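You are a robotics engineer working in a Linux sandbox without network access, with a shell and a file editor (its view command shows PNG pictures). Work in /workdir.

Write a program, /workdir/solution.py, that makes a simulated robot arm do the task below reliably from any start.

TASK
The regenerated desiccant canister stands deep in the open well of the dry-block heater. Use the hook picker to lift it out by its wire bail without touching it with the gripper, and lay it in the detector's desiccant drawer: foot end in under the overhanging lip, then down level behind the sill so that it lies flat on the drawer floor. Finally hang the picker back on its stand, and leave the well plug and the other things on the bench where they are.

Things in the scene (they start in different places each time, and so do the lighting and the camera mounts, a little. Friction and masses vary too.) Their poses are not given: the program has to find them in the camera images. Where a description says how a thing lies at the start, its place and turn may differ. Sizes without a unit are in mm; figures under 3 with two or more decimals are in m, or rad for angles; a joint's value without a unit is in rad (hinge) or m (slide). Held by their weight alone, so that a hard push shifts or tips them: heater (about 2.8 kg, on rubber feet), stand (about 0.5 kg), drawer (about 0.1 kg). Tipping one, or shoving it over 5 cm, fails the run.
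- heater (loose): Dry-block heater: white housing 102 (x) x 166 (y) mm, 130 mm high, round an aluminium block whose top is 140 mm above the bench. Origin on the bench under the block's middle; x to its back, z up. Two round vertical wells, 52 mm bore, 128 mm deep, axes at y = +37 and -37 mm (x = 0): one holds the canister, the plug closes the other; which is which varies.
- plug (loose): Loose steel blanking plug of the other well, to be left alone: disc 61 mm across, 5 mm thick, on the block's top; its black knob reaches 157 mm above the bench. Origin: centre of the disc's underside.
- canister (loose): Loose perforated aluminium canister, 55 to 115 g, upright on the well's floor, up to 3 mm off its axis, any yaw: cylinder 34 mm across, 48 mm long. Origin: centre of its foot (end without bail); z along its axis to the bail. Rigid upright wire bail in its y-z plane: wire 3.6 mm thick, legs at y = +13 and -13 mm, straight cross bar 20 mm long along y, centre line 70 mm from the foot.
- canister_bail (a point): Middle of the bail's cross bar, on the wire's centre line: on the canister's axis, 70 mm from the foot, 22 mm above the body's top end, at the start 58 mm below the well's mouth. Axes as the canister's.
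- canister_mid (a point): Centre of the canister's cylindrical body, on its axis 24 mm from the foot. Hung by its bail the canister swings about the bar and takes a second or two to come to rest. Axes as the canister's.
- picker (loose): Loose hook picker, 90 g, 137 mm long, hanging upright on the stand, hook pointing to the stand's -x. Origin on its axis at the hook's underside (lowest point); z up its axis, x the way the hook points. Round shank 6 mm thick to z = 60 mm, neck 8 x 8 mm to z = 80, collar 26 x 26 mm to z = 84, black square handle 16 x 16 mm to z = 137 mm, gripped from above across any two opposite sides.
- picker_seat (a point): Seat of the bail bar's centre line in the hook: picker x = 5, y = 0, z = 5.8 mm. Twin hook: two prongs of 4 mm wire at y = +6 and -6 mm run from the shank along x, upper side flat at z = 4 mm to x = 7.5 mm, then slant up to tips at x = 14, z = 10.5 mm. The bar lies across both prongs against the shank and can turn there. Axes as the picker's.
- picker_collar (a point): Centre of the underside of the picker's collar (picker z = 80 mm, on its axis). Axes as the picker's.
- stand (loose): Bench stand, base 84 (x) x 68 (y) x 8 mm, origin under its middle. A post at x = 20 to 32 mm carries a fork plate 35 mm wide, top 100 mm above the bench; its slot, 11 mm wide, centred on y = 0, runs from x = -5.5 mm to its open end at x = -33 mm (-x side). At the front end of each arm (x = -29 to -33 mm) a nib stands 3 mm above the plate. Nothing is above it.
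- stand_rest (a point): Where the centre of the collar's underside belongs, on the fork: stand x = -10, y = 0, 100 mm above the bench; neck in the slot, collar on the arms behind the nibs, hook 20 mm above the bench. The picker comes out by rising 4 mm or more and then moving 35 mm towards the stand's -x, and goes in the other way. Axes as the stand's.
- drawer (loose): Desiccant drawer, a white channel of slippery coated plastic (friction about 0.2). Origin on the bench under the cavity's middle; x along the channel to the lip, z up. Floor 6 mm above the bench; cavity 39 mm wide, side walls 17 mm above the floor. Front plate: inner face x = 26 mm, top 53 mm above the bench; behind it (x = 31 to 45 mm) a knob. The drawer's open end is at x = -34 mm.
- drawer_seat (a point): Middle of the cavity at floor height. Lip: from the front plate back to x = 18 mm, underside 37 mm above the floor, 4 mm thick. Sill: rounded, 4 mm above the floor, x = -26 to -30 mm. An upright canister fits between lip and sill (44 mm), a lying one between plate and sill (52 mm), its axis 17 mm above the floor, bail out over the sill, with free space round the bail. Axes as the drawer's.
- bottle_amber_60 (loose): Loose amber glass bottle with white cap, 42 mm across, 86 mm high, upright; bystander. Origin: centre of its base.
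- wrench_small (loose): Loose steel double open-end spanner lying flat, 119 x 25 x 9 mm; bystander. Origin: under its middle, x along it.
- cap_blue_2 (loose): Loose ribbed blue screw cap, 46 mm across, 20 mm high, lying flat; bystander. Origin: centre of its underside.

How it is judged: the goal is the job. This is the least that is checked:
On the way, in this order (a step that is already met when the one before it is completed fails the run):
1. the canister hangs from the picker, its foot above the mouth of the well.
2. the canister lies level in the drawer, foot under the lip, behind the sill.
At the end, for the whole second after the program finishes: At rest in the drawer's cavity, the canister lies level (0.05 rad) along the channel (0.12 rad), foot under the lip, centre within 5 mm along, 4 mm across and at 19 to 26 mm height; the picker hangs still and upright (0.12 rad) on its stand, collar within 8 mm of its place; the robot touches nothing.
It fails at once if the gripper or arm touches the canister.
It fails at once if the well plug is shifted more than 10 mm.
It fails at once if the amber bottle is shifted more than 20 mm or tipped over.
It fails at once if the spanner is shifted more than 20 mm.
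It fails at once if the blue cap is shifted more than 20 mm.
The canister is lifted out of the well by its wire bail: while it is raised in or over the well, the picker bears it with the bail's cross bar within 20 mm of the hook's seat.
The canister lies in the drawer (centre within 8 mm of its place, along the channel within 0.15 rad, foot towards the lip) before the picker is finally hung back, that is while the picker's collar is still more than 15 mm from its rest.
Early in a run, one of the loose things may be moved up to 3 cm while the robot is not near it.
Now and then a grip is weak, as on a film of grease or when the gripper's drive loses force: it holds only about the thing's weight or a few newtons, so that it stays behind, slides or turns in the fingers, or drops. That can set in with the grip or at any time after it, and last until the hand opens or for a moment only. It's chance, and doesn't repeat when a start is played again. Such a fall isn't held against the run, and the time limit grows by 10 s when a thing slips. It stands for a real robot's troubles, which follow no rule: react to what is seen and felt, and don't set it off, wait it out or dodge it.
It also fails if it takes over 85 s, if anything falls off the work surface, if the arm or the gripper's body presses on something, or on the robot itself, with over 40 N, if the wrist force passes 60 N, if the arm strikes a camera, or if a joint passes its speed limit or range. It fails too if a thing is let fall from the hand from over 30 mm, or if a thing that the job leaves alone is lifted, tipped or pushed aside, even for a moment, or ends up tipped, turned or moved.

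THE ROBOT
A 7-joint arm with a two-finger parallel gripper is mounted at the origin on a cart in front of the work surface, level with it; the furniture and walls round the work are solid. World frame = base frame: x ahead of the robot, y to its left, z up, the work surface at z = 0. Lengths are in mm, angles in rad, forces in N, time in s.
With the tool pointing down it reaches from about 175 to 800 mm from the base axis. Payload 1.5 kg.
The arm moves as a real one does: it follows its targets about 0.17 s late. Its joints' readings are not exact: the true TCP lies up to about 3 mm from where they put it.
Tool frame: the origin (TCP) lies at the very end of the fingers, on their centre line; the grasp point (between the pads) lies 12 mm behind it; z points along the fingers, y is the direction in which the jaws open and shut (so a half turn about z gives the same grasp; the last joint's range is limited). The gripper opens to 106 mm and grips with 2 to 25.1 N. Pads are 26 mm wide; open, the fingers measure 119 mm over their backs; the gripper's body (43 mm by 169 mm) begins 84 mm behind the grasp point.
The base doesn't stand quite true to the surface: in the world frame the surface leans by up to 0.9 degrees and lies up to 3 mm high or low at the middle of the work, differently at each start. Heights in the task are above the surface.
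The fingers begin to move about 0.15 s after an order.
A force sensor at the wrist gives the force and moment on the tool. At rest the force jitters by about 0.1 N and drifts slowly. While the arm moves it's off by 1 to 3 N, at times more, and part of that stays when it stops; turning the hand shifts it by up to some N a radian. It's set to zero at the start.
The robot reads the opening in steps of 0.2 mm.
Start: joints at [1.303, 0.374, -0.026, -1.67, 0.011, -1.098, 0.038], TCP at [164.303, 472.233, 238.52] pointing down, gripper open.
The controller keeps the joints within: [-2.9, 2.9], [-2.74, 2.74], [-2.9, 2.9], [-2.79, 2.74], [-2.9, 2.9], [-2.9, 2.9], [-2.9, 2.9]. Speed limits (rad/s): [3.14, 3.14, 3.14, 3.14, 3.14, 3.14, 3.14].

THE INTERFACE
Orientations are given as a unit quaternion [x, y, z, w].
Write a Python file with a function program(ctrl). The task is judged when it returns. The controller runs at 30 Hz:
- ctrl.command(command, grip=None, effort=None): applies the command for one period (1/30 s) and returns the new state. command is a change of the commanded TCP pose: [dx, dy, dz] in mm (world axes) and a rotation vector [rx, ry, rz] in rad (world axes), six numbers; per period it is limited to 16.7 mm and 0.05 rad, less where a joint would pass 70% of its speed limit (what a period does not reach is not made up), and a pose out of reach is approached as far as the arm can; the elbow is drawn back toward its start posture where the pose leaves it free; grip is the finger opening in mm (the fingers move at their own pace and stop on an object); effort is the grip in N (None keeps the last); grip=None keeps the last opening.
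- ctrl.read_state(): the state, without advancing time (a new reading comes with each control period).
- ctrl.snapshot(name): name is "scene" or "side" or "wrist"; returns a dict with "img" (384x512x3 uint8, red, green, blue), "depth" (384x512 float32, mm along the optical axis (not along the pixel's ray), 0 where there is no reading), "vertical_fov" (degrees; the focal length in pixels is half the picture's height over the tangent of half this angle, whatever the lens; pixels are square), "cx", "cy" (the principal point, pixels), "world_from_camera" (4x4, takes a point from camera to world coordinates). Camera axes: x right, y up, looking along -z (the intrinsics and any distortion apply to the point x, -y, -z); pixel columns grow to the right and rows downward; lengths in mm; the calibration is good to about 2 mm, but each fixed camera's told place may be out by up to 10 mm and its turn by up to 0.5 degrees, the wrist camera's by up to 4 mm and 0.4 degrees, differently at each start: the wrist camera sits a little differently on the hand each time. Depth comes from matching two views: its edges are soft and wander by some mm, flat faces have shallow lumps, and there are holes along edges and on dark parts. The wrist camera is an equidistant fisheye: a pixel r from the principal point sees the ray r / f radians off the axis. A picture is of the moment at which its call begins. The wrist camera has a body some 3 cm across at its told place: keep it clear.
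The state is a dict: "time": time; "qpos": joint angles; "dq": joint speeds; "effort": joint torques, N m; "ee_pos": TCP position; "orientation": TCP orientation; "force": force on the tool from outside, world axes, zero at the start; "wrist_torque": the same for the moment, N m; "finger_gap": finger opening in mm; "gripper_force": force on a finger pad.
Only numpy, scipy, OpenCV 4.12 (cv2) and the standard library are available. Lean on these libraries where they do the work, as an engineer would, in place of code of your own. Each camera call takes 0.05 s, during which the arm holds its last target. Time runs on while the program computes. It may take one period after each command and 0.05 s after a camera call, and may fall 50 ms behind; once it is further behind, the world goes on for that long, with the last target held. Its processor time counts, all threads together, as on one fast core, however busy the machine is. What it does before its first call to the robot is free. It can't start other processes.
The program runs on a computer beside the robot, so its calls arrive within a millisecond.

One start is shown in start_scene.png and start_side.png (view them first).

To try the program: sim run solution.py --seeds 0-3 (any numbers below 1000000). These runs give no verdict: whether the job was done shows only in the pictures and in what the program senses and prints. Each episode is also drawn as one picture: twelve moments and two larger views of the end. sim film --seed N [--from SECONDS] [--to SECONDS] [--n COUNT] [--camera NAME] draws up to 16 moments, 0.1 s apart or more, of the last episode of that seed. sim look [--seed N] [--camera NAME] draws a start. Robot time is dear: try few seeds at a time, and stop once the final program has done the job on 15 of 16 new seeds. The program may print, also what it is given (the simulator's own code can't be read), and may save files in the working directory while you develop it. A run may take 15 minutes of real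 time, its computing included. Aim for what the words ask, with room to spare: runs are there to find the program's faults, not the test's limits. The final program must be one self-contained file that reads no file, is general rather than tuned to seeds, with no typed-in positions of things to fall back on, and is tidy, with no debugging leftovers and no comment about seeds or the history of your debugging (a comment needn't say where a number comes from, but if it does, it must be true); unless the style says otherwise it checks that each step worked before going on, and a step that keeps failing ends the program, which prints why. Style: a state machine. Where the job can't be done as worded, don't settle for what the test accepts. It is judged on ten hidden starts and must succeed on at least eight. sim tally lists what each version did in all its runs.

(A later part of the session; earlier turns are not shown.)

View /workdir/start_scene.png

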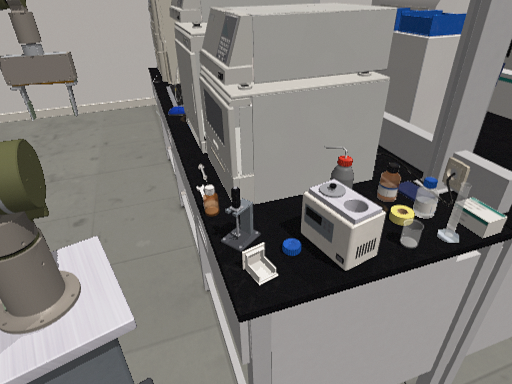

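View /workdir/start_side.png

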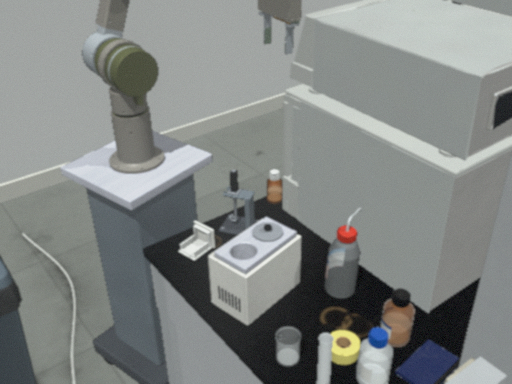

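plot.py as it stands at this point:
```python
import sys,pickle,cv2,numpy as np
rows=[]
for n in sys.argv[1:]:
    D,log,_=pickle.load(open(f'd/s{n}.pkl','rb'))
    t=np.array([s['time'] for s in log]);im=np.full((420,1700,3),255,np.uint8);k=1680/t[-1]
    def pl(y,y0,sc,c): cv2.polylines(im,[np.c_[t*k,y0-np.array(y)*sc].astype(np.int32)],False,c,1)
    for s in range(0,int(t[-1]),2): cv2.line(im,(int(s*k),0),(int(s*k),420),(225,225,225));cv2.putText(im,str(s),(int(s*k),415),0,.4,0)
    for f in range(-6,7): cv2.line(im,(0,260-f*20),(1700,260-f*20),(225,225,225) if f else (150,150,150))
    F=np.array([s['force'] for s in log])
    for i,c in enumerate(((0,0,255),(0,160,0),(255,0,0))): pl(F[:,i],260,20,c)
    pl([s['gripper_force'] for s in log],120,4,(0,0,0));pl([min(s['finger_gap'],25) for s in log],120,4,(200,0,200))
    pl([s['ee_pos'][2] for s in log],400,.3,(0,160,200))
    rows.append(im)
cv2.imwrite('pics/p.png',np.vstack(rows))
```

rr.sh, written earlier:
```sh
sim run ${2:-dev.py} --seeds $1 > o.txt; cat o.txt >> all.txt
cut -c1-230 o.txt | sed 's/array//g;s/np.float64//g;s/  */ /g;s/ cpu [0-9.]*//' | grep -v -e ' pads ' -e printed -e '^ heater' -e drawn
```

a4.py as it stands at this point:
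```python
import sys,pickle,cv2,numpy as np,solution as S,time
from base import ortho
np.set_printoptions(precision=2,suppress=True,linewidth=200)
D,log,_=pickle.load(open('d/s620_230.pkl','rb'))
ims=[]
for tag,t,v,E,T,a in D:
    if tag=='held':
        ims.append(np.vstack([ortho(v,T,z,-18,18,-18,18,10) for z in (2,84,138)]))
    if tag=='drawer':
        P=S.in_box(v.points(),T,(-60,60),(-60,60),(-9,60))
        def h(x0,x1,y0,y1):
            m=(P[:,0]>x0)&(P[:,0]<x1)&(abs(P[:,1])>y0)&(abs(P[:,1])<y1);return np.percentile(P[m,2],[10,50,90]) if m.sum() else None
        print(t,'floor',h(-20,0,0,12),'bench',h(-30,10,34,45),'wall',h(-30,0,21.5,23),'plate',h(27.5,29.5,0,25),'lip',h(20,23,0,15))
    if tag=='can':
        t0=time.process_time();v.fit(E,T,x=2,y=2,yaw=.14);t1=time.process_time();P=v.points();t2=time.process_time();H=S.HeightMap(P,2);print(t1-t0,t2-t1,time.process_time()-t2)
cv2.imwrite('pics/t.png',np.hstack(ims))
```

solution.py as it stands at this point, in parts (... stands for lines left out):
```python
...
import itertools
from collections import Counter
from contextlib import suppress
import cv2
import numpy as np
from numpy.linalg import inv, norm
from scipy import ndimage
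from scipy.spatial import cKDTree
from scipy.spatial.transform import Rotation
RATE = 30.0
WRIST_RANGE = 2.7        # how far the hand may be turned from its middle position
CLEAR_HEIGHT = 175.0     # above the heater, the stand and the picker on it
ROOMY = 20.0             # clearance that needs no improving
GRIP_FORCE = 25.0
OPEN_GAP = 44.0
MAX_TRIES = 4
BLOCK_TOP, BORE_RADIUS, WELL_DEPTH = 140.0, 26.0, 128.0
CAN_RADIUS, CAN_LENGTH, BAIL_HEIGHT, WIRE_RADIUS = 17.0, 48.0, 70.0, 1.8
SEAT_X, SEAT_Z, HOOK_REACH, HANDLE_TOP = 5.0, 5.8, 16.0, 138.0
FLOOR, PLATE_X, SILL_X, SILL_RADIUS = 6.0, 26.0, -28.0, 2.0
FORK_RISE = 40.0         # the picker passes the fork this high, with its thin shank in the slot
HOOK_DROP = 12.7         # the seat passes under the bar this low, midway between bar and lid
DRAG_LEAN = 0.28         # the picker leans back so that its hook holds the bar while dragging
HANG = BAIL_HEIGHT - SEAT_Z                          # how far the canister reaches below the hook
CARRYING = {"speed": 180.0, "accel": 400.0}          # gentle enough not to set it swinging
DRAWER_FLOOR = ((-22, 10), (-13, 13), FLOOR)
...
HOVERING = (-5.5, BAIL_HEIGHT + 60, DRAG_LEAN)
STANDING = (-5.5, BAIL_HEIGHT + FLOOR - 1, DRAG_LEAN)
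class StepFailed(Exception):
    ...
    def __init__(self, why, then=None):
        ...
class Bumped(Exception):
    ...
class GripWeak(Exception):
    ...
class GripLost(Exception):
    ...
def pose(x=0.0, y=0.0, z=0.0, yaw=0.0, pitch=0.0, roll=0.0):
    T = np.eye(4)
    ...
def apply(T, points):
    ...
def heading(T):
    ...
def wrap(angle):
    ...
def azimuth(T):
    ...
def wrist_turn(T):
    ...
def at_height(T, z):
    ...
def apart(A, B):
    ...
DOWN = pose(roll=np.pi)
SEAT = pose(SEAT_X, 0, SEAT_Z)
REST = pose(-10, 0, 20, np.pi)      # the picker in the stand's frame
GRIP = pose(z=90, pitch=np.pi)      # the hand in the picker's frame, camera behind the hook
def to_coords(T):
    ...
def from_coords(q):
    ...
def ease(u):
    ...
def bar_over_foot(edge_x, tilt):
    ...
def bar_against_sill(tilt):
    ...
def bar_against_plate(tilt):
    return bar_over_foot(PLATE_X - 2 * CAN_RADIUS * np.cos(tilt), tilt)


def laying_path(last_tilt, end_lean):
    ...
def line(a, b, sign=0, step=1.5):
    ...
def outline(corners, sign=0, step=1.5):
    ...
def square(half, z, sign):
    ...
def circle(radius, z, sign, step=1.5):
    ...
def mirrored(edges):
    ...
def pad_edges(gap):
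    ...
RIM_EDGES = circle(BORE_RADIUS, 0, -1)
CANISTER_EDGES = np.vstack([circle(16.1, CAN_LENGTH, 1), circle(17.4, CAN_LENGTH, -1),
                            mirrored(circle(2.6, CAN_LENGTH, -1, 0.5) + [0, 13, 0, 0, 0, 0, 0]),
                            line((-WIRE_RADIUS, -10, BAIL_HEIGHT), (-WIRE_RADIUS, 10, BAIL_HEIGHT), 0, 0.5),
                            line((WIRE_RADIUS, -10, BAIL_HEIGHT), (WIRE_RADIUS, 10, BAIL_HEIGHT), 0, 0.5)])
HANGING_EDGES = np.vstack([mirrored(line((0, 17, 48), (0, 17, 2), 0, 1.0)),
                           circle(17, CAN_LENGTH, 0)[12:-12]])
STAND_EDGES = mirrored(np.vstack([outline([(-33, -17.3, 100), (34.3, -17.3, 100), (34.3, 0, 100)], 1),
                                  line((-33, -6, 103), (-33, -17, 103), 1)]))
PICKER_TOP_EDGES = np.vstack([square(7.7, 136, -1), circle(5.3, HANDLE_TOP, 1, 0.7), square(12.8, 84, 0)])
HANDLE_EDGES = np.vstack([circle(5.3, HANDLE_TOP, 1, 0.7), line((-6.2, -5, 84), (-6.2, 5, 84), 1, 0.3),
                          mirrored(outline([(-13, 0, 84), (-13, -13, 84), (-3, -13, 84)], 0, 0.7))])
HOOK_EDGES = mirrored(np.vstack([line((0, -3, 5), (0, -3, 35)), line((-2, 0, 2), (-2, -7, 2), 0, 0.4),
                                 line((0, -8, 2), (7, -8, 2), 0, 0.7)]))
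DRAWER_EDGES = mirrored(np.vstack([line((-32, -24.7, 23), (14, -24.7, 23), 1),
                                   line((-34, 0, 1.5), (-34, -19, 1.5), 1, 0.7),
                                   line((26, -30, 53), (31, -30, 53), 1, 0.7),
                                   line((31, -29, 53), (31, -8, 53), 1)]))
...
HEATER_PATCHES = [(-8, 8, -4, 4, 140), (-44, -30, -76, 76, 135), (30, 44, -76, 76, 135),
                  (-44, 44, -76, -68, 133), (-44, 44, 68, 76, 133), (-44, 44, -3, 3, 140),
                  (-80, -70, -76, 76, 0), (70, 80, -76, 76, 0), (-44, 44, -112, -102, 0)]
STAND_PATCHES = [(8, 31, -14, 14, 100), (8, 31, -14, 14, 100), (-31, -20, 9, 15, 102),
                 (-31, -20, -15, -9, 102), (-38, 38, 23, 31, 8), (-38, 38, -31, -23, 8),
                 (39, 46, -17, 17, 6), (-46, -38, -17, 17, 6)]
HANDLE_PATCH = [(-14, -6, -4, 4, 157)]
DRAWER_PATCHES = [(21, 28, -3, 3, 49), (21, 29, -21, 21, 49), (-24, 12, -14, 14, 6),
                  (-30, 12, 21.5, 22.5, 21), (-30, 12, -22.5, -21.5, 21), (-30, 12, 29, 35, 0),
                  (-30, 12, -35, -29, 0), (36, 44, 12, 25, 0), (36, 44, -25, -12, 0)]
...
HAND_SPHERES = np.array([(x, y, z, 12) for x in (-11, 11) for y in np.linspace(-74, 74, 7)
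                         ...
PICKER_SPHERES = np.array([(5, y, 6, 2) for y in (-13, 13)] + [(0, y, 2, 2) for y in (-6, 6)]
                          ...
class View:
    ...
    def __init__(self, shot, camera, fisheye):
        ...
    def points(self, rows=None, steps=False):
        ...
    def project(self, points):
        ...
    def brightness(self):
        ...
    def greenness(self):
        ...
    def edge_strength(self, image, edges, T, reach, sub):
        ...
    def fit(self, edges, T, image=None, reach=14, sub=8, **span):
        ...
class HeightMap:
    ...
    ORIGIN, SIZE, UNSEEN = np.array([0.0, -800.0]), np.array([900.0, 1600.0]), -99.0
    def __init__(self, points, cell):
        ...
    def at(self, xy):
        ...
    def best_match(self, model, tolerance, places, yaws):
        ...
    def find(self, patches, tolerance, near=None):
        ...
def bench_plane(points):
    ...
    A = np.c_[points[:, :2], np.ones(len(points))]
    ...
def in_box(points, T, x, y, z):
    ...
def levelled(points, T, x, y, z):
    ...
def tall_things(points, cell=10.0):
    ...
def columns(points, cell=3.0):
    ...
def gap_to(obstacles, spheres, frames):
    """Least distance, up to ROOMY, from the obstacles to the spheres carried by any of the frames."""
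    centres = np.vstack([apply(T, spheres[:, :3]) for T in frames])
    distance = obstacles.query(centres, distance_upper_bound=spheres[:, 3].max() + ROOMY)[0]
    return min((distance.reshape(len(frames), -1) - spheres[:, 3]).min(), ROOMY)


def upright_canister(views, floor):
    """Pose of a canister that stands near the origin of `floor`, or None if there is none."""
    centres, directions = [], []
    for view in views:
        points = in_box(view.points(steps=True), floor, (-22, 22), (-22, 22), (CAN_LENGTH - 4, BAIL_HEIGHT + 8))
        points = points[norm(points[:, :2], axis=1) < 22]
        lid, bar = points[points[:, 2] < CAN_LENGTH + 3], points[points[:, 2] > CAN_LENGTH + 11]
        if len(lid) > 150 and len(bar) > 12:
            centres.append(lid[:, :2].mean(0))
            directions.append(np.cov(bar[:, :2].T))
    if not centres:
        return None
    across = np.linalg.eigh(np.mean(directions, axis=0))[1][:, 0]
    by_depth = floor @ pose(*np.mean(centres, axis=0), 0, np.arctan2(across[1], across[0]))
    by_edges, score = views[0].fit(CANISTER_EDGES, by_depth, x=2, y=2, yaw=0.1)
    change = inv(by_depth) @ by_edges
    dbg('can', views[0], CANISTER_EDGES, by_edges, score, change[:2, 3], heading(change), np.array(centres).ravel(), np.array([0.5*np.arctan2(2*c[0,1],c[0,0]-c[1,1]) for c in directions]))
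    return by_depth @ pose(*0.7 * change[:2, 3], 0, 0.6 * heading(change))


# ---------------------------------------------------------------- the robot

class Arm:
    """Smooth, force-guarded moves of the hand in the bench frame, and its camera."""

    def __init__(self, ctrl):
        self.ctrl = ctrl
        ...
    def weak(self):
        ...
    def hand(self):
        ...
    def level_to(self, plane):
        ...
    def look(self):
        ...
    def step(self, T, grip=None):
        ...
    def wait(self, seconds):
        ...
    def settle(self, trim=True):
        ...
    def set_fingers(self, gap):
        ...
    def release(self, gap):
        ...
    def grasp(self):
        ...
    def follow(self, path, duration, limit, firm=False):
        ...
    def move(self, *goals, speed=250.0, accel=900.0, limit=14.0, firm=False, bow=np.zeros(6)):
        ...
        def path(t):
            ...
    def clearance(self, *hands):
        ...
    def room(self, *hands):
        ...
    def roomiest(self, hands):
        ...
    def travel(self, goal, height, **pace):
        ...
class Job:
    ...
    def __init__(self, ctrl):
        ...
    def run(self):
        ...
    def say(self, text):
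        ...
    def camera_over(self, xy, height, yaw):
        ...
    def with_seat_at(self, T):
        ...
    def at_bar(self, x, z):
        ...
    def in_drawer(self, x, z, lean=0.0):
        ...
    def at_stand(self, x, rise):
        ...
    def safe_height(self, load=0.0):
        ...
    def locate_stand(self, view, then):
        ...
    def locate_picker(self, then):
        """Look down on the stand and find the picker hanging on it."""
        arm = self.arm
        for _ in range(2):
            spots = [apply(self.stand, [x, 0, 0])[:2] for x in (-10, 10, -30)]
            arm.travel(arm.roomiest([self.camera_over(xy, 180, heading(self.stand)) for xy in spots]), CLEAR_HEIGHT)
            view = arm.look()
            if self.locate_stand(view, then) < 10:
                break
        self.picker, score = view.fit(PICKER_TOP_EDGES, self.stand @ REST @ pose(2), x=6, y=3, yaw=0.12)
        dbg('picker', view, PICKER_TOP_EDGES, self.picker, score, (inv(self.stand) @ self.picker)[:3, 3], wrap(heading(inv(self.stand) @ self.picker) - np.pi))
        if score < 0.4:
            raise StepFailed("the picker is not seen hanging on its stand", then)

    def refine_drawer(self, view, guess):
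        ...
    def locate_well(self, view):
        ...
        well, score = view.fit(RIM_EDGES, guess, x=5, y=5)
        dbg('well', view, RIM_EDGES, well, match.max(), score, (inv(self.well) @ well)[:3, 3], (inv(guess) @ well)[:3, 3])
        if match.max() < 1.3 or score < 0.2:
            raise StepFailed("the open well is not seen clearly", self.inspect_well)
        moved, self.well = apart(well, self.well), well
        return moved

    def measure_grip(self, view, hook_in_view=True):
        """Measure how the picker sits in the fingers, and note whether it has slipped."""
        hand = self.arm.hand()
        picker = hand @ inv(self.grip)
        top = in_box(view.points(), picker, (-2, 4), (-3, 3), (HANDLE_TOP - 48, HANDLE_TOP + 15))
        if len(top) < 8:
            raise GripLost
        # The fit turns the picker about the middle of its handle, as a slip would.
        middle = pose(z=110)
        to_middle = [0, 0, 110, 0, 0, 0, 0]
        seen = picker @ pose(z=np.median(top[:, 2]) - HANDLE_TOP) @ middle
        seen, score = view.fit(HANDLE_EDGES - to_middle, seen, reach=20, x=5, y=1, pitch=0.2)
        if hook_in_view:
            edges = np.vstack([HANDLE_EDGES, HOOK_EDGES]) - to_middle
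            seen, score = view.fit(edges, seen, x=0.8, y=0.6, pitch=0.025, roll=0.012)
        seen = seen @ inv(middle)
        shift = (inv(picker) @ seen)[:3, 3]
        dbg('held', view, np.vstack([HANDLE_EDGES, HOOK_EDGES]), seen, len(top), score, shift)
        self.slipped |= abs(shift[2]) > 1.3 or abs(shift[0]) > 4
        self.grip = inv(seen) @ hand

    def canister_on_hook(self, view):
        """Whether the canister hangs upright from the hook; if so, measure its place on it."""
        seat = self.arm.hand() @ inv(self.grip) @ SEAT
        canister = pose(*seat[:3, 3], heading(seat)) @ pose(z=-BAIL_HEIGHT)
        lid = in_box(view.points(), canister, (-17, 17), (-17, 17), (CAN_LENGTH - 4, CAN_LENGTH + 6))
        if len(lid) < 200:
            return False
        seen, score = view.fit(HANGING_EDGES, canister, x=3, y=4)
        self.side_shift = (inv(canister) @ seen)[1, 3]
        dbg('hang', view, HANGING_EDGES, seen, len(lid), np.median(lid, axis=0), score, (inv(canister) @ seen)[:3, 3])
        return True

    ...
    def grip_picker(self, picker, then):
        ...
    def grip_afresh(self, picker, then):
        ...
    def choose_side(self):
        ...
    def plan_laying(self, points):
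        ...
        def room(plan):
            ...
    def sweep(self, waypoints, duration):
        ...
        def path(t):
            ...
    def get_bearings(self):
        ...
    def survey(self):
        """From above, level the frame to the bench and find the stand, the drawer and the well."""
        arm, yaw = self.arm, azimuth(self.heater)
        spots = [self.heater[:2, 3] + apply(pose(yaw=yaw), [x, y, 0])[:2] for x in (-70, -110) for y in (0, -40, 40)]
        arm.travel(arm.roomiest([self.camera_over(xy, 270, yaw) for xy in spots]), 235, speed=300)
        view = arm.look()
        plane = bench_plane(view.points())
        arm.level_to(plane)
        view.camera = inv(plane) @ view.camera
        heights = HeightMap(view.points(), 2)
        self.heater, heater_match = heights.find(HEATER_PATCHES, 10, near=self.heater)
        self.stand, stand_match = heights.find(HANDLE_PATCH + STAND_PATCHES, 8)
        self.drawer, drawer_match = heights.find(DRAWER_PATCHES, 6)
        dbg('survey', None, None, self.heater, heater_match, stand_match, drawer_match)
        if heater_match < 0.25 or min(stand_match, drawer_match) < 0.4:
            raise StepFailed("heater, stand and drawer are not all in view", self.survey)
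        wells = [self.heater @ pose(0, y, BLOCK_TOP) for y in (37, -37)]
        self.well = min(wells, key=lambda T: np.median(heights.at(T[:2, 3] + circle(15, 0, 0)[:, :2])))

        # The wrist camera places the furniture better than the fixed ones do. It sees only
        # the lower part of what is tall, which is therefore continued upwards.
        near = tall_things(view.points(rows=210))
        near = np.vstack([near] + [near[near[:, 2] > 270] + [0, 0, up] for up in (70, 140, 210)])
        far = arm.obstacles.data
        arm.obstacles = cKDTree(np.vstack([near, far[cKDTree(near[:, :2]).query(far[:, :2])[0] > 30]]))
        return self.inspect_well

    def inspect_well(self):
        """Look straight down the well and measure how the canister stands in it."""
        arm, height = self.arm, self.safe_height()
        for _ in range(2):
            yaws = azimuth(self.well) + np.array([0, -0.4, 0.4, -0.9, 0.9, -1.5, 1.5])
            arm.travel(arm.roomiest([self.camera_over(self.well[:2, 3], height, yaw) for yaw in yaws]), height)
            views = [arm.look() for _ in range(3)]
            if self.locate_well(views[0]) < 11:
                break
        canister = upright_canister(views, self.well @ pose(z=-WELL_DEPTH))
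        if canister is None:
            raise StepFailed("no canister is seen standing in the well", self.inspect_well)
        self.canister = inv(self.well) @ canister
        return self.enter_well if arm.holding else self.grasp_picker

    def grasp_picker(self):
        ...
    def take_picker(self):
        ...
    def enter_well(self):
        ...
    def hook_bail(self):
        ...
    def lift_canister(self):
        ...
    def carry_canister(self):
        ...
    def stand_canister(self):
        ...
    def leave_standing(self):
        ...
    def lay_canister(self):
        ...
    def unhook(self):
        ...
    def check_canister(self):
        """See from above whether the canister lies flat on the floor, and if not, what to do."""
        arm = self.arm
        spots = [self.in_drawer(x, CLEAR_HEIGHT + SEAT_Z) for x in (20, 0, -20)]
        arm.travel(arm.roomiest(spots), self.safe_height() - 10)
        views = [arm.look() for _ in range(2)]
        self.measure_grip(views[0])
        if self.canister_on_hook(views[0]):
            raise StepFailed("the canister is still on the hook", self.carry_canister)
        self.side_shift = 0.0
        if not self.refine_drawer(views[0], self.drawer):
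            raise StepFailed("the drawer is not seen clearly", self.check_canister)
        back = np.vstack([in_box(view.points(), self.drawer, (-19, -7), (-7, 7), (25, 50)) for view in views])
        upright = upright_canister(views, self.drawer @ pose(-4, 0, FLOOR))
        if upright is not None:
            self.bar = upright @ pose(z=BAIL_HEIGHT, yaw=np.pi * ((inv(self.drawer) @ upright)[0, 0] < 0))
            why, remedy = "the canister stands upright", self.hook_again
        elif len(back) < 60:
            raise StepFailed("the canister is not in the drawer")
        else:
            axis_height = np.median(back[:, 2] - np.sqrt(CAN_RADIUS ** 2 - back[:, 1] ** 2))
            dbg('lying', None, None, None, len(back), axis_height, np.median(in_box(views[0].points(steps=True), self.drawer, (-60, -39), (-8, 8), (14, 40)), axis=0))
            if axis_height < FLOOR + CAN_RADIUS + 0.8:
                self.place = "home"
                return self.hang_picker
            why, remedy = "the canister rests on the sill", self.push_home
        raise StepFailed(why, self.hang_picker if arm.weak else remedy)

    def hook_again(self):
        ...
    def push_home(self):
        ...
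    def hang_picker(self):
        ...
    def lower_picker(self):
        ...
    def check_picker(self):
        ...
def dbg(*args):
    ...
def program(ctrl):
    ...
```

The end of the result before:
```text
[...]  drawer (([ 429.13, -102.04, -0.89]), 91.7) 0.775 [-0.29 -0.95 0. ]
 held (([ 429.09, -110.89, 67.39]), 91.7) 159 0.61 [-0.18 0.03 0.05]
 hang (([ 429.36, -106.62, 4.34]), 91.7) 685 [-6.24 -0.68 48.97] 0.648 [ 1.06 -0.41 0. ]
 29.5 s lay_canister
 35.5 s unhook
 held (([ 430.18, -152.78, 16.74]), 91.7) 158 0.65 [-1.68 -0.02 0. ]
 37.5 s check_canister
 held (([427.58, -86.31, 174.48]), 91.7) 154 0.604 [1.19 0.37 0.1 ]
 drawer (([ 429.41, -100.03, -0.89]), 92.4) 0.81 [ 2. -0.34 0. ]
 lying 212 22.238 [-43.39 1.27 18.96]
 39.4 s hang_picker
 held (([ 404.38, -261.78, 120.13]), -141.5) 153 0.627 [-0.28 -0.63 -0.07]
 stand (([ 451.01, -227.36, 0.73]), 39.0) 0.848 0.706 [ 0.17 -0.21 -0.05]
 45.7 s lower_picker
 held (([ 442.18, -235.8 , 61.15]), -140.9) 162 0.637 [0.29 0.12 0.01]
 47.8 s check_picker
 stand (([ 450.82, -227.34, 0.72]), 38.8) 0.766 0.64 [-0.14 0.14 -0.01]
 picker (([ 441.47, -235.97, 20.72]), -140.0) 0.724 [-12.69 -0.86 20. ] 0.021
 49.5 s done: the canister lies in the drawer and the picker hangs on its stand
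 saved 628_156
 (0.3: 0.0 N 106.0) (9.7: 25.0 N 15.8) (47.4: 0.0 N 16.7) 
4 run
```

```bash
cd /workdir; python3 - <<'E'
s=open('solution.py').read()
def rep(a,b):
    global s
    assert s.count(a)==1,a
    s=s.replace(a,b)
a=s.index("    def measure_grip");b=s.index("    def canister_on_hook")
s=s[:a]+'''    def measure_grip(self, view, hook_in_view=True):
        """Measure how the picker sits in the fingers, and note whether it has slipped.

        The handle alone shows a slip, but is too short to improve on an earlier measurement."""
        hand = self.arm.hand()
        picker = hand @ inv(self.grip)
        top = in_box(view.points(), picker, (-2, 4), (-3, 3), (HANDLE_TOP - 48, HANDLE_TOP + 15))
        if len(top) < 8:
            raise GripLost
        slide = np.median(top[:, 2]) - HANDLE_TOP
        pivot, to_pivot = pose(z=110), [0, 0, 110, 0, 0, 0, 0]      # a slip turns it about here
        unturned = picker @ pose(z=slide) @ pivot
        seen, score = view.fit(HANDLE_EDGES - to_pivot, unturned, reach=20, x=5, y=1, pitch=0.2)
        if hook_in_view:
            edges = np.vstack([HANDLE_EDGES, HOOK_EDGES]) - to_pivot
            seen, score = max((view.fit(edges, T, x=0.8, y=0.6, pitch=0.025, roll=0.012) for T in (unturned, seen)),
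                              key=lambda fit: fit[1])
        seen = seen @ inv(pivot)
        slipped = abs(slide) > 1.2 or abs((inv(picker) @ seen)[0, 3]) > 4
        dbg('held', view, np.vstack([HANDLE_EDGES, HOOK_EDGES]), seen, hook_in_view, score, (inv(picker) @ seen)[:3, 3], 'SLIP' if slipped else '')
        self.slipped |= slipped
        if slipped or hook_in_view:
            self.grip = inv(seen) @ hand

'''+s[b:]
a=s.index("def upright_canister");b=s.index("# ---------------------------------------------------------------- the robot")
s=s[:a]+'''def upright_canister(view, floor):
    """Pose of a canister that stands near the origin of `floor`, or None if there is none."""
    points = in_box(view.points(steps=True), floor, (-22, 22), (-22, 22), (CAN_LENGTH - 4, BAIL_HEIGHT + 8))
    points = points[norm(points[:, :2], axis=1) < 22]
    lid, bar = points[points[:, 2] < CAN_LENGTH + 3], points[points[:, 2] > CAN_LENGTH + 11]
    if len(lid) < 150 or len(bar) < 12:
        return None
    across = np.linalg.eigh(np.cov(bar[:, :2].T))[1][:, 0]
    by_depth = floor @ pose(*lid[:, :2].mean(0), 0, np.arctan2(across[1], across[0]))
    by_edges, score = view.fit(CANISTER_EDGES, by_depth, x=2, y=2, yaw=0.1)
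    change = inv(by_depth) @ by_edges
    dbg('can', view, CANISTER_EDGES, by_edges, score, len(lid), len(bar), change[:2, 3], heading(change))
    # Depth edges wander and colour edges are misled by shadows, so the two are blended.
    return by_depth @ pose(*0.7 * change[:2, 3], 0, 0.6 * heading(change))


'''+s[b:]
rep("views = [arm.look() for _ in range(3)]","view = arm.look()")
rep("views = [arm.look() for _ in range(2)]","view = arm.look()")
s=s.replace("views[0]","view").replace("upright_canister(views,","upright_canister(view,")
rep("np.vstack([in_box(view.points(), self.drawer, (-19, -7), (-7, 7), (25, 50)) for view in views])","in_box(view.points(), self.drawer, (-19, -7), (-7, 7), (25, 50))")
rep("len(back) < 60","len(back) < 40")
rep("PLATE_X - 2 * CAN_RADIUS * np.cos(tilt), tilt)","PLATE_X - 0.5 - 2 * CAN_RADIUS * np.cos(tilt), tilt)")
open('solution.py','w').write(s)
E
cat > brief.sh <<'E'
cut -c1-230 o.txt | sed 's/array//g;s/np.float64//g;s/  */ /g;s/ cpu [0-9.]*//' | grep -E 'seed.*(ran|stopped)|peaks|failed|giving|done|SLIP|lying|saved| N |plans|Error|Trace|File|picker \(' | sed 's/(forces smoothed.*limit)//'
E
bash rr.sh 10-19 >/dev/null; bash brief.sh
```

```text
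seed 10: ran (54.19 s, 1.46 s of it while the program computed)
 peaks : {'wrist_N': 2.05, 'joint_speed': 0.51}
 picker (([ 466.49, -267.85, 20.56]), -142.6) 0.748 [-9.93 0.09 20. ] -0.005
 plans 0 [6 6 6 6]
 lying 99 22.21 [-44.42 1.14 15.93]
 picker (([ 464.96, -269.13, 20.64]), -142.6) 0.734 [-11.81 -0.21 20. ] -0.002
 52.8 s done: the canister lies in the drawer and the picker hangs on its stand
 saved 628_220
 (0.4: 0.0 N 106.0) (10.1: 25.0 N 15.8) (50.6: 0.0 N 16.7) 
seed 11: ran (54.18 s, 1.14 s of it while the program computed)
 peaks : {'wrist_N': 2.03, 'joint_speed': 0.53}
 picker (([ 496.19, -263.76, 19.14]), -100.8) 0.761 [-10.24 0.42 20. ] 0.002
 plans 0 [6 6 6 6]
 lying 100 22.539 [-44.47 -5.88 15.39]
 picker (([ 496.43, -266.33, 18.97]), -100.6) 0.764 [-12.58 -0.44 20. ] 0.006
 52.6 s done: the canister lies in the drawer and the picker hangs on its stand
 saved 630_144
 (0.4: 0.0 N 106.0) (10.5: 25.0 N 15.8) (50.5: 0.0 N 16.7) 
seed 12: ran (54.2 s, 1.57 s of it while the program computed)
 peaks : {'wrist_N': 2.43, 'joint_speed': 0.52}
 picker (([ 468.73, -241.8 , 19.53]), -124.5) 0.727 [-9.88 -0.01 20. ] 0.0
 plans 0 [6 6 6 6]
 lying 104 22.789 [-43.76 -1.79 16.76]
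 picker (([ 467.63, -244.6 , 19.44]), -124.2) 0.741 [-12.69 -0.63 20. ] -0.001
 52.8 s done: the canister lies in the drawer and the picker hangs on its stand
 saved 620_236
 (0.4: 0.0 N 106.0) (10.5: 25.0 N 15.8) (50.6: 0.0 N 16.7) 
seed 13: ran (53.01 s, 1.31 s of it while the program computed)
 peaks : {'wrist_N': 2.11, 'joint_speed': 0.53}
 picker (([ 393.09, -231.84, 19.45]), -162.1) 0.733 [-10. -0.08 20. ] 0.003
 held (([ 612.97, -104.03, 174.11]), 88.0) True 0.571 [-0.91 0.1 -1.22] SLIP
 held (([ 608.5 , -194.33, 57.1 ]), 88.0) False 0.644 [-1.95 -0.11 -1.82] SLIP
 plans 995 [-1.36 -1.39 -0.2 -0.78]
 lying 93 22.435 [-43.92 0.47 18.95]
 picker (([ 391.96, -233.65, 19.39]), -162.6) 0.719 [-11.56 -1.23 20. ] -0.004
 51.4 s done: the canister lies in the drawer and the picker hangs on its stand
 saved 604_136
 (0.3: 0.0 N 106.0) (9.2: 25.0 N 15.8) (19.1: 0.0 N 16.7) (20.2: 19.9 N 15.8) (20.3: 25.0 N 15.8) (49.2: 0.0 N 16.7) 
seed 14: ran (26.41 s, 0.54 s of it while the program computed)
 peaks : {'wrist_N': 1.56, 'joint_speed': 0.43}
 picker (([425.84, -84.64, 19.19]), -113.5) 0.685 [-9.82 -0.08 20. ] 0.011
 held (([427.55, -82.85, 57.93]), -113.5) False 0.66 [-2.15 0.06 -1.44] SLIP
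 14.0 s take_picker failed: the grip was weak
 held (([426.01, -83.85, 57.27]), -113.6) False 0.666 [-1.13 0. -1.71] SLIP
 17.7 s take_picker failed: the grip was weak
 held (([425.79, -84.1 , 57.13]), -113.6) False 0.634 [-0.51 -0.06 -1.8 ] SLIP
 21.3 s take_picker failed: the grip was weak
 held (([425.95, -83.7 , 57.09]), -113.6) False 0.652 [-1.02 -0.09 -1.86] SLIP
 25.1 s take_picker failed: the grip was weak
 25.1 s giving up
 saved 600_216
 (0.3: 0.0 N 106.0) (10.1: 25.0 N 15.8) (12.7: 0.0 N 16.7) (13.8: 18.2 N 15.8) (13.8: 25.0 N 15.8) (16.4: 0.0 N 16.7) (17.6: 18.3 N 15.8) (17.6: 25.0 N 15.8) (20.0: 0.0 N 16.7) (21.2: 18.4 N 15.8) (21.2: 25.0 N 15.8) (23.8: 0.0
seed 15: ran (18.84 s, 0.71 s of it while the program computed)
 peaks : {'wrist_N': 38.24, 'joint_speed': 0.49}
 picker (([ 398.71, -217.8 , 19.83]), -128.8) 0.742 [-9.57 0.17 20. ] -0.011
 17.5 s enter_well failed: the hand met something unexpected
 17.5 s giving up
 saved 594_120
 (0.3: 0.0 N 106.0) (9.5: 25.0 N 15.8) 
seed 16: ran (58.07 s, 2.37 s of it while the program computed)
 peaks : {'wrist_N': 2.48, 'joint_speed': 0.5}
 picker (([ 459.05, -199.99, 20.11]), -85.8) 0.739 [-9.93 0.27 20. ] -0.002
 plans 862 [ 6. 6. 6. -21.74]
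 lying 103 21.998 [-44.89 -0.49 17.5 ]
 picker (([ 460.13, -203.04, 19.88]), -85.1) 0.747 [-13.17 -0.71 20. ] 0.015
 56.7 s done: the canister lies in the drawer and the picker hangs on its stand
 saved 636_132
 (0.9: 0.0 N 106.0) (11.7: 25.0 N 15.8) (54.5: 0.0 N 16.7) 
seed 17: ran (50.36 s, 0.99 s of it while the program computed)
 peaks : {'wrist_N': 2.96, 'joint_speed': 0.53}
 picker (([ 462.32, -273.03, 19.18]), -145.8) 0.709 [-10.24 0.32 20. ] -0.018
 plans 0 [6 6 6 6]
 lying 106 22.649 [-43.33 -1.22 17.91]
 picker (([ 461.27, -275.18, 19.21]), -147.5) 0.693 [-12.15 -0.25 20. ] -0.053
 48.9 s done: the canister lies in the drawer and the picker hangs on its stand
 saved 610_144
 (0.2: 0.0 N 106.0) (8.9: 25.0 N 15.8) (46.8: 0.0 N 16.7) 
seed 18: ran (25.32 s, 0.75 s of it while the program computed)
 peaks : {'wrist_N': 1.53, 'joint_speed': 0.54}
 picker (([ 436.81, -171.92, 19.29]), -123.4) 0.746 [-9.93 0.04 20. ] -0.01
 held (([ 437.69, -170.8 , 18.32]), -123.4) False 0.635 [-1.42 0.01 -1.81] SLIP
 13.2 s take_picker failed: the grip was weak
 held (([ 436.74, -171.23, 57.48]), -123.5) False 0.65 [-1.12 0.03 -1.42] SLIP
 16.8 s take_picker failed: the grip was weak
 held (([ 436.79, -171.59, 57.47]), -123.4) False 0.63 [-0.28 -0.03 -1.55] SLIP
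 20.4 s take_picker failed: the grip was weak
 held (([ 436.49, -172.02, 57.46]), -123.5) False 0.646 [ 0.09 -0.05 -1.58] SLIP
 24.0 s take_picker failed: the grip was weak
 24.0 s giving up
 saved 612_152
 (0.3: 0.0 N 106.0) (10.4: 25.0 N 15.8) (10.6: 8.1 N 16.0) (10.6: 5.1 N 16.0) (11.9: 0.0 N 16.7) (13.0: 18.8 N 15.8) (13.0: 25.0 N 15.8) (15.5: 0.0 N 16.7) (16.6: 18.5 N 15.8) (16.6: 25.0 N 15.8) (19.1: 0.0 N 16.7) (20.2: 18.3 
seed 19: ran (50.46 s, 1.49 s of it while the program computed)
 peaks : {'wrist_N': 2.41, 'joint_speed': 0.43}
 picker (([501.5 , -89.41, 20.2 ]), -150.0) 0.712 [-10.02 -0.21 20. ] 0.013
 plans 0 [6 6 6 6]
 lying 99 22.257 [-43.08 0.86 18.83]
 picker (([500.54, -90.43, 20.19]), -151.1) 0.722 [-11.43 -0.61 20. ] -0.006
 48.5 s done: the canister lies in the drawer and the picker hangs on its stand
 saved 620_158
 (0.3: 0.0 N 106.0) (8.9: 25.0 N 15.8) (46.3: 0.0 N 16.7)
```

```bash
cd /workdir; awk '/^seed 15: /,/^seed 16: /' o.txt | cut -c1-200;  awk '/^seed 13: /,/^seed 14: /' o.txt | grep -E 'held|hang|pads| s  ' | cut -c1-200; python3 plot.py 594_120; cat > a6.py <<'E'
import sys,pickle,cv2,numpy as np,solution as S,glob
np.set_printoptions(precision=2,suppress=True,linewidth=200)
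for f in ['600_216','612_152','604_136','620_230','628_220','630_144','620_236','610_144']:
    D,log,_=pickle.load(open('d/s%s.pkl'%f,'rb'));print(f,[d[5] for d in D if d[0]=='pads'])
    for tag,t,v,E,T,a in [d for d in D if d[0] in('held','picker')][:4]:
        P=v.points();top=S.in_box(P,T,(-3,3),(-3,3),(130,145));col=S.in_box(P,T,(-12,-9),(-9,9),(78,90));side=S.in_box(P,T,(-12,-4),(-4,4),(95,128))
        K,sc=v.fit(S.circle(5.3,138,1,.5),T,x=2,y=1,z=4)
        print('  ',tag,len(top),np.percentile(top[:,2],[10,50,90]),np.median(col[:,2]).round(2),np.median(side[:,0]).round(2) if len(side) else None,(np.linalg.inv(T)@K)[:3,3])
E
python3 a6.py; sim film --seed 15 --from 13 --to 18 --n 12 --camera side
```

View /workdir/pics/p.png

```text
seed 15: ran (18.84 s, 0.71 s of it while the program computed)
  peaks (forces smoothed over 0.04 s; joint_speed as a share of its limit): {'wrist_N': 38.24, 'joint_speed': 0.49}
  printed:
      0.0 s  get_bearings
       cpu 0.48 pads (array([159.17, 471.4 , 234.91]), 70.8) 0.614 [ 1.2  -3.68 -2.29]
       cpu 9.91 heater (array([ 594., -120.,    0.]), -14.0) 0.978
      0.3 s  survey
       cpu 14.50 survey (array([ 600., -111.,    0.]), -18.0) 0.546 0.775 0.827
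      3.0 s  inspect_well
       cpu 19.38 well (array([610.23, -77.37, 140.14]), -18.0) 2.0 0.633 [-0.66 -1.86  0.14] [-0.23 -1.02  0.  ]
       cpu 21.37 can (array([610.62, -78.82,  12.14]), 140.9) 0.373 749 158 [-0.2  -0.24] 0.011
      5.0 s  grasp_picker
       cpu 22.29 stand (array([ 404.76, -210.38,   -0.17]), 51.8) 0.749 0.67 [-2.99 -3.1  -0.17]
       cpu 22.31 picker (array([ 398.71, -217.8 ,   19.83]), -128.8) 0.742 [-9.57  0.17 20.  ] -0.011
      9.7 s  take_picker
       cpu 22.60 held (array([ 399.47, -215.96,   59.54]), -128.8) False 0.624 [-2.13 -0.05  0.28] 
     12.1 s  enter_well
       cpu 22.66 options  [(np.float64(1.9), np.float64(-14.5)), (np.float64(4.0), np.float64(-15.6))]
       cpu 23.85 held (array([ 664.6 , -122.82,  175.46]), -39.4) True 0.624 [-0.39  0.29  0.25] 
       cpu 23.90 well (array([612.37, -78.09, 140.07]), -18.0) 2.0 0.78 [ 2.26 -0.02 -0.07] [ 0.18 -0.09  0.  ]
     17.5 s  enter_well failed: the hand met something unexpected
     17.5 s  giving up
    saved 594_120
    (0.3: 0.0 N 106.0) (9.5: 25.0 N 15.8) 
seed 16: ran (58.07 s, 2.37 s of it while the program computed)
      0.0 s  get_bearings
       cpu 0.12 pads (array([164.01, 468.89, 234.1 ]), 70.8) 0.633 [ 0.44  1.87 -1.46]
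      0.3 s  survey
      3.1 s  inspect_well
      4.9 s  grasp_picker
      9.3 s  take_picker
       cpu 3.46 held (array([ 394.52, -231.23,   57.7 ]), -162.2) False 0.707 [-2.17  0.09 -1.17] 
     11.8 s  enter_well
       cpu 3.85 held (array([ 612.97, -104.03,  174.11]), 88.0) True 0.571 [-0.91  0.1  -1.22] SLIP
     18.4 s  hook_bail
       cpu 4.32 held (array([ 608.47, -193.02,   62.47]), 88.0) False 0.574 [-0.63 -0.    0.06] 
       cpu 5.08 held (array([ 608.5 , -194.33,   57.1 ]), 88.0) False 0.644 [-1.95 -0.11 -1.82] SLIP
     21.4 s  lift_canister
       cpu 5.30 held (array([ 608.95, -176.86,   82.29]), 88.0) False 0.64 [0.71 0.02 0.09] 
       cpu 5.54 held (array([ 608.34, -176.54,  239.26]), 88.0) True 0.57 [1.03 0.65 0.06] 
       cpu 5.57 hang (array([ 608.94, -171.89,  175.11]), 88.0) 494 [-7.92  0.41 48.59] 0.547 [-0.29 -0.41  0.  ]
     24.4 s  carry_canister
     29.5 s  stand_canister
       cpu 6.19 held (array([ 453.44, -144.5 ,  121.62]), 73.7) True 0.631 [ 0.13 -0.02  0.06] 
       cpu 6.23 hang (array([ 454.99, -141.49,   58.58]), 73.7) 677 [-6.06 -0.65 48.55] 0.611 [ 0.13 -0.63  0.  ]
       cpu 7.02 held (array([ 455.56, -144.55,   66.84]), 74.7) True 0.631 [-0.   -0.05  0.05] 
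       cpu 7.07 hang (array([ 457.02, -141.56,    3.8 ]), 74.7) 682 [-6.08 -0.58 48.38] 0.541 [ 0.07 -0.63  0.  ]
     31.5 s  lay_canister
     37.6 s  unhook
       cpu 7.37 held (array([ 444.09, -185.5 ,   16.8 ]), 74.7) False 0.673 [-0.72  0.02 -0.06] 
     39.6 s  check_canister
       cpu 8.20 held (array([ 460.99, -122.05,  173.47]), 74.7) True 0.71 [-0.08  0.42 -0.03] 
     41.5 s  hang_picker
       cpu 8.66 held (array([ 346.27, -245.25,  118.92]), -162.3) True 0.582 [ 0.08 -0.46 -0.05] 
     47.6 s  lower_picker
       cpu 8.83 held (array([ 393.11, -232.18,   59.89]), -162.1) False 0.704 [-0.75 -0.04  0.03] 
     49.6 s  check_picker
     51.4 s  done: the canister lies in the drawer and the picker hangs on its stand
600_216 [(np.float64(0.6214918376997598), array([-1.1 ,  0.87, -0.36]))]
   picker 115 [136.86 137.64 138.45] 84.48 None [-0.    0.02 -4.98]
   held 145 [137.46 138.05 138.73] 84.32 -7.69 [ 1.13  0.12 -1.46]
   held 145 [137.32 137.99 138.69] 84.3 -7.52 [ 1.14  0.12 -1.55]
   held 155 [137.37 137.99 138.55] 84.18 -7.63 [ 1.14  0.12 -1.55]
612_152 [(np.float64(0.6405166778241268), array([-1.73,  0.44, -2.4 ]))]
   picker 113 [136.89 137.76 138.64] 83.5 None [ 0.    0.1  -3.53]
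   held 156 [137.23 138.06 138.77] 84.21 -7.39 [ 1.07  0.12 -1.51]
   held 154 [137.34 138.04 138.67] 84.36 -7.36 [ 0.8   0.08 -1.12]
   held 152 [137.39 137.99 138.8 ] 84.09 -7.44 [ 1.28  0.12 -1.77]
604_136 [(np.float64(0.6327808693102384), array([ 0.44,  1.87, -1.46]))]
   picker 100 [136.85 137.75 138.54] 84.44 None [ 0.16  0.16 -4.84]
   held 164 [137.38 138.04 138.68] 84.02 -7.39 [-0.02 -0.02 -0.1 ]
   held 159 [137.3  138.08 138.85] 84.26 -7.61 [ 1.32  0.14 -1.92]
   held 163 [137.27 137.97 138.56] 83.88 -7.37 [ 1.42  0.18 -2.21]
620_230 [(np.float64(0.6480293629532505), array([-1.45,  1.28, -0.72]))]
   picker 103 [136.79 137.73 138.42] 83.64 -8.48 [-0.08  0.06 -4.94]
   held 158 [137.35 138.04 138.84] 84.93 -8.15 [ 1.52  0.12 -2.08]
   held 156 [137.26 138.   138.66] 84.31 -7.29 [ 1.98  0.21 -2.42]
   held 151 [137.16 138.   138.56] 84.28 -7.27 [ 1.76  0.22 -2.25]
628_220 [(np.float64(0.6421960991217136), array([-1.74, -2.57,  2.26]))]
   picker 105 [137.36 138.   138.87] 83.69 None [ 0.04  0.14 -4.22]
   held 155 [137.49 138.06 138.81] 83.96 -7.31 [ 1.28  0.06 -1.84]
   held 152 [137.36 137.99 138.61] 83.68 -7.36 [ 1.22  0.14 -1.78]
   held 151 [137.32 138.08 138.62] 83.94 -7.44 [ 1.8   0.2  -2.64]
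630_144 [(np.float64(0.6612175113622922), array([-2.4 ,  1.12,  1.33]))]
   picker 100 [137.31 138.08 138.89] 84.98 -7.65 [ 0.2  -0.18 -2.73]
   held 154 [137.38 138.03 138.65] 83.99 -7.67 [ 0.95  0.05 -1.34]
   held 143 [137.26 138.11 138.81] 84.06 -7.59 [ 0.79  0.12 -0.95]
   held 150 [137.42 138.07 138.65] 83.94 -7.64 [ 0.92  0.12 -1.29]
620_236 [(np.float64(0.6569224514667178), array([ 1.83, -0.4 , -2.16]))]
   picker 107 [137.12 137.89 138.87] 84.17 -7.08 [-0.05  0.12 -4.52]
   held 167 [137.42 138.07 138.75] 84.23 -7.83 [ 2.04  0.2  -3.12]
   held 165 [137.31 138.11 138.77] 84.22 -7.82 [ 1.14  0.04 -1.62]
   held 165 [137.26 138.04 138.64] 84.25 -7.78 [ 2.04  0.2  -3.12]
610_144 [(np.float64(0.6459680380870196), array([ 2.87, -0.81, -2.38]))]
   picker 99 [137.12 137.94 138.74] 85.05 None [ 0.12  0.13 -3.41]
   held 162 [137.45 138.08 138.75] 84.18 -7.45 [ 1.64  0.12 -2.32]
   held 172 [137.35 138.04 138.62] 84.0 -7.55 [ 1.4   0.   -1.84]
   held 162 [137.39 138.   138.69] 84.03 -7.7 [ 1.06  0.12 -1.7 ]
picture: /workdir/pics/part_1_15.png
```

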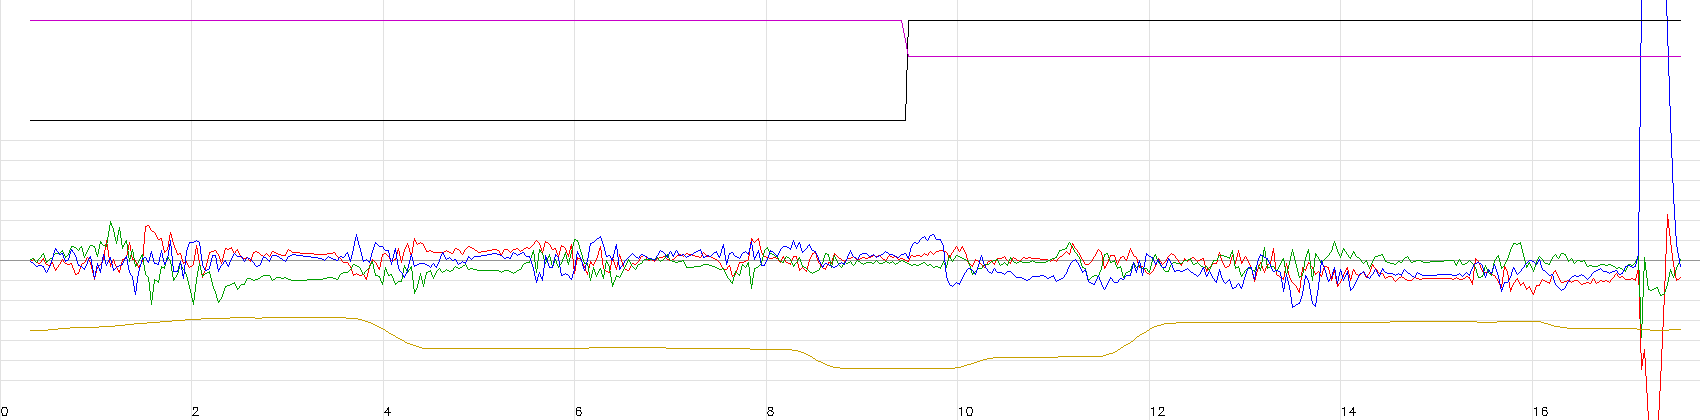

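```bash
cd /workdir; cat > a7.py <<'E'
import sys,pickle,cv2,numpy as np,solution as S,glob
np.set_printoptions(precision=1,suppress=True,linewidth=200)
W=np.linalg.inv(S.pose(487,25,0,np.radians(-15)))
ims=[]
def put(im,P,c):
    P=S.apply(W,P);P=P[(P[:,0]>40)&(P[:,0]<220)&(abs(P[:,1])<50)&(P[:,2]>0)&(P[:,2]<590)]
    im[(890-P[:,2]*1.5).astype(int),(150+P[:,1]*3).astype(int)]=c
    return P
for f in sorted(glob.glob('d/r*.pkl'))[:4]:
    shots,d,r=pickle.load(open(f,'rb'));im=np.full((900,300,3),255,np.uint8);im[:,::30]=220;im[890::-75]=220
    for n,c in(('scene',(0,0,255)),('side',(0,170,0))):
        P=S.View(d[n],d[n]['world_from_camera'],False).points();P=put(im,S.apply(np.linalg.inv(S.bench_plane(P)),P),c)
        print(n,np.array([np.median(P[(abs(P[:,2]-z)<10)&(P[:,1]<40),1]) for z in (100,200,250,300,320,340,360,400,450)]))
    w=shots[1][2];P=S.View(w,w['world_from_camera'],True).points();P=put(im,S.apply(np.linalg.inv(S.bench_plane(P)),P),(255,0,0));ims.append(im)
    print('wrist',np.array([np.median(P[(abs(P[:,2]-z)<10)&(P[:,1]>-10),1]) for z in (100,200,250,300)]))
D,log,O=pickle.load(open('d/s594_120.pkl','rb'));im=np.full((900,300,3),255,np.uint8);im[:,::30]=220;im[890::-75]=220;put(im,O,(0,0,0));ims.append(cv2.erode(im,np.ones((2,2))))
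st=[s for s in log if s['force'][2]>5][0];print(st['ee_pos'],st['force'],st['wrist_torque'],S.apply(W,st['ee_pos']))
from scipy.spatial.transform import Rotation as R
print(S.apply(W,st['ee_pos']+R.from_quat(st['orientation']).apply([[x,y,-96] for x in(-21.5,21.5) for y in(-84.5,84.5)])))
cv2.imwrite('pics/t.png',np.hstack(ims))
E
python3 a7.py 2>/dev/null
```

View /workdir/pics/t.png

View /workdir/pics/part_1_15.png

```text
scene [13.  12.8 13.3 13.3 12.8 23.3 34.4 34.9 34.5]
side [18.1 18.  17.6 19.8 22.6 31.2 38.6 39.9 39.8]
wrist [8.7 9.3 9.7 9.9]
scene [ 9.4  8.8  8.4  9.6  9.4 22.7 31.3 30.6 29.8]
side [ 1.  -0.4 -1.2 -0.9 -1.  20.1 21.5 21.9 19.1]
wrist [10.2 10.1 10.9  nan]
scene [12.  12.4 12.7 13.7 12.5 18.8 33.9 33.6 32.8]
side [ 1.9  5.4  4.   4.8  4.9 30.5 26.7 26.1 24.6]
wrist [ 9.8 10.3 10.8  nan]
scene [13.9 14.4 13.9 14.5 15.  22.8 35.6 35.7 35.4]
side [25.2 25.9 21.8 25.2 25.5 31.2  nan 38.8  nan]
wrist [10.1 10.2 10.2 15.6]
[599.5 -71.  233.9] [-5.5 -3.9 19. ] [ 1.3 -0.5  0. ] [133.5 -63.6 233.9]
[[ 118.6 -151.1  328.4]
 [ 188.3    2.9  330.8]
 [  79.4 -133.3  328.9]
 [ 149.1   20.6  331.3]]
```

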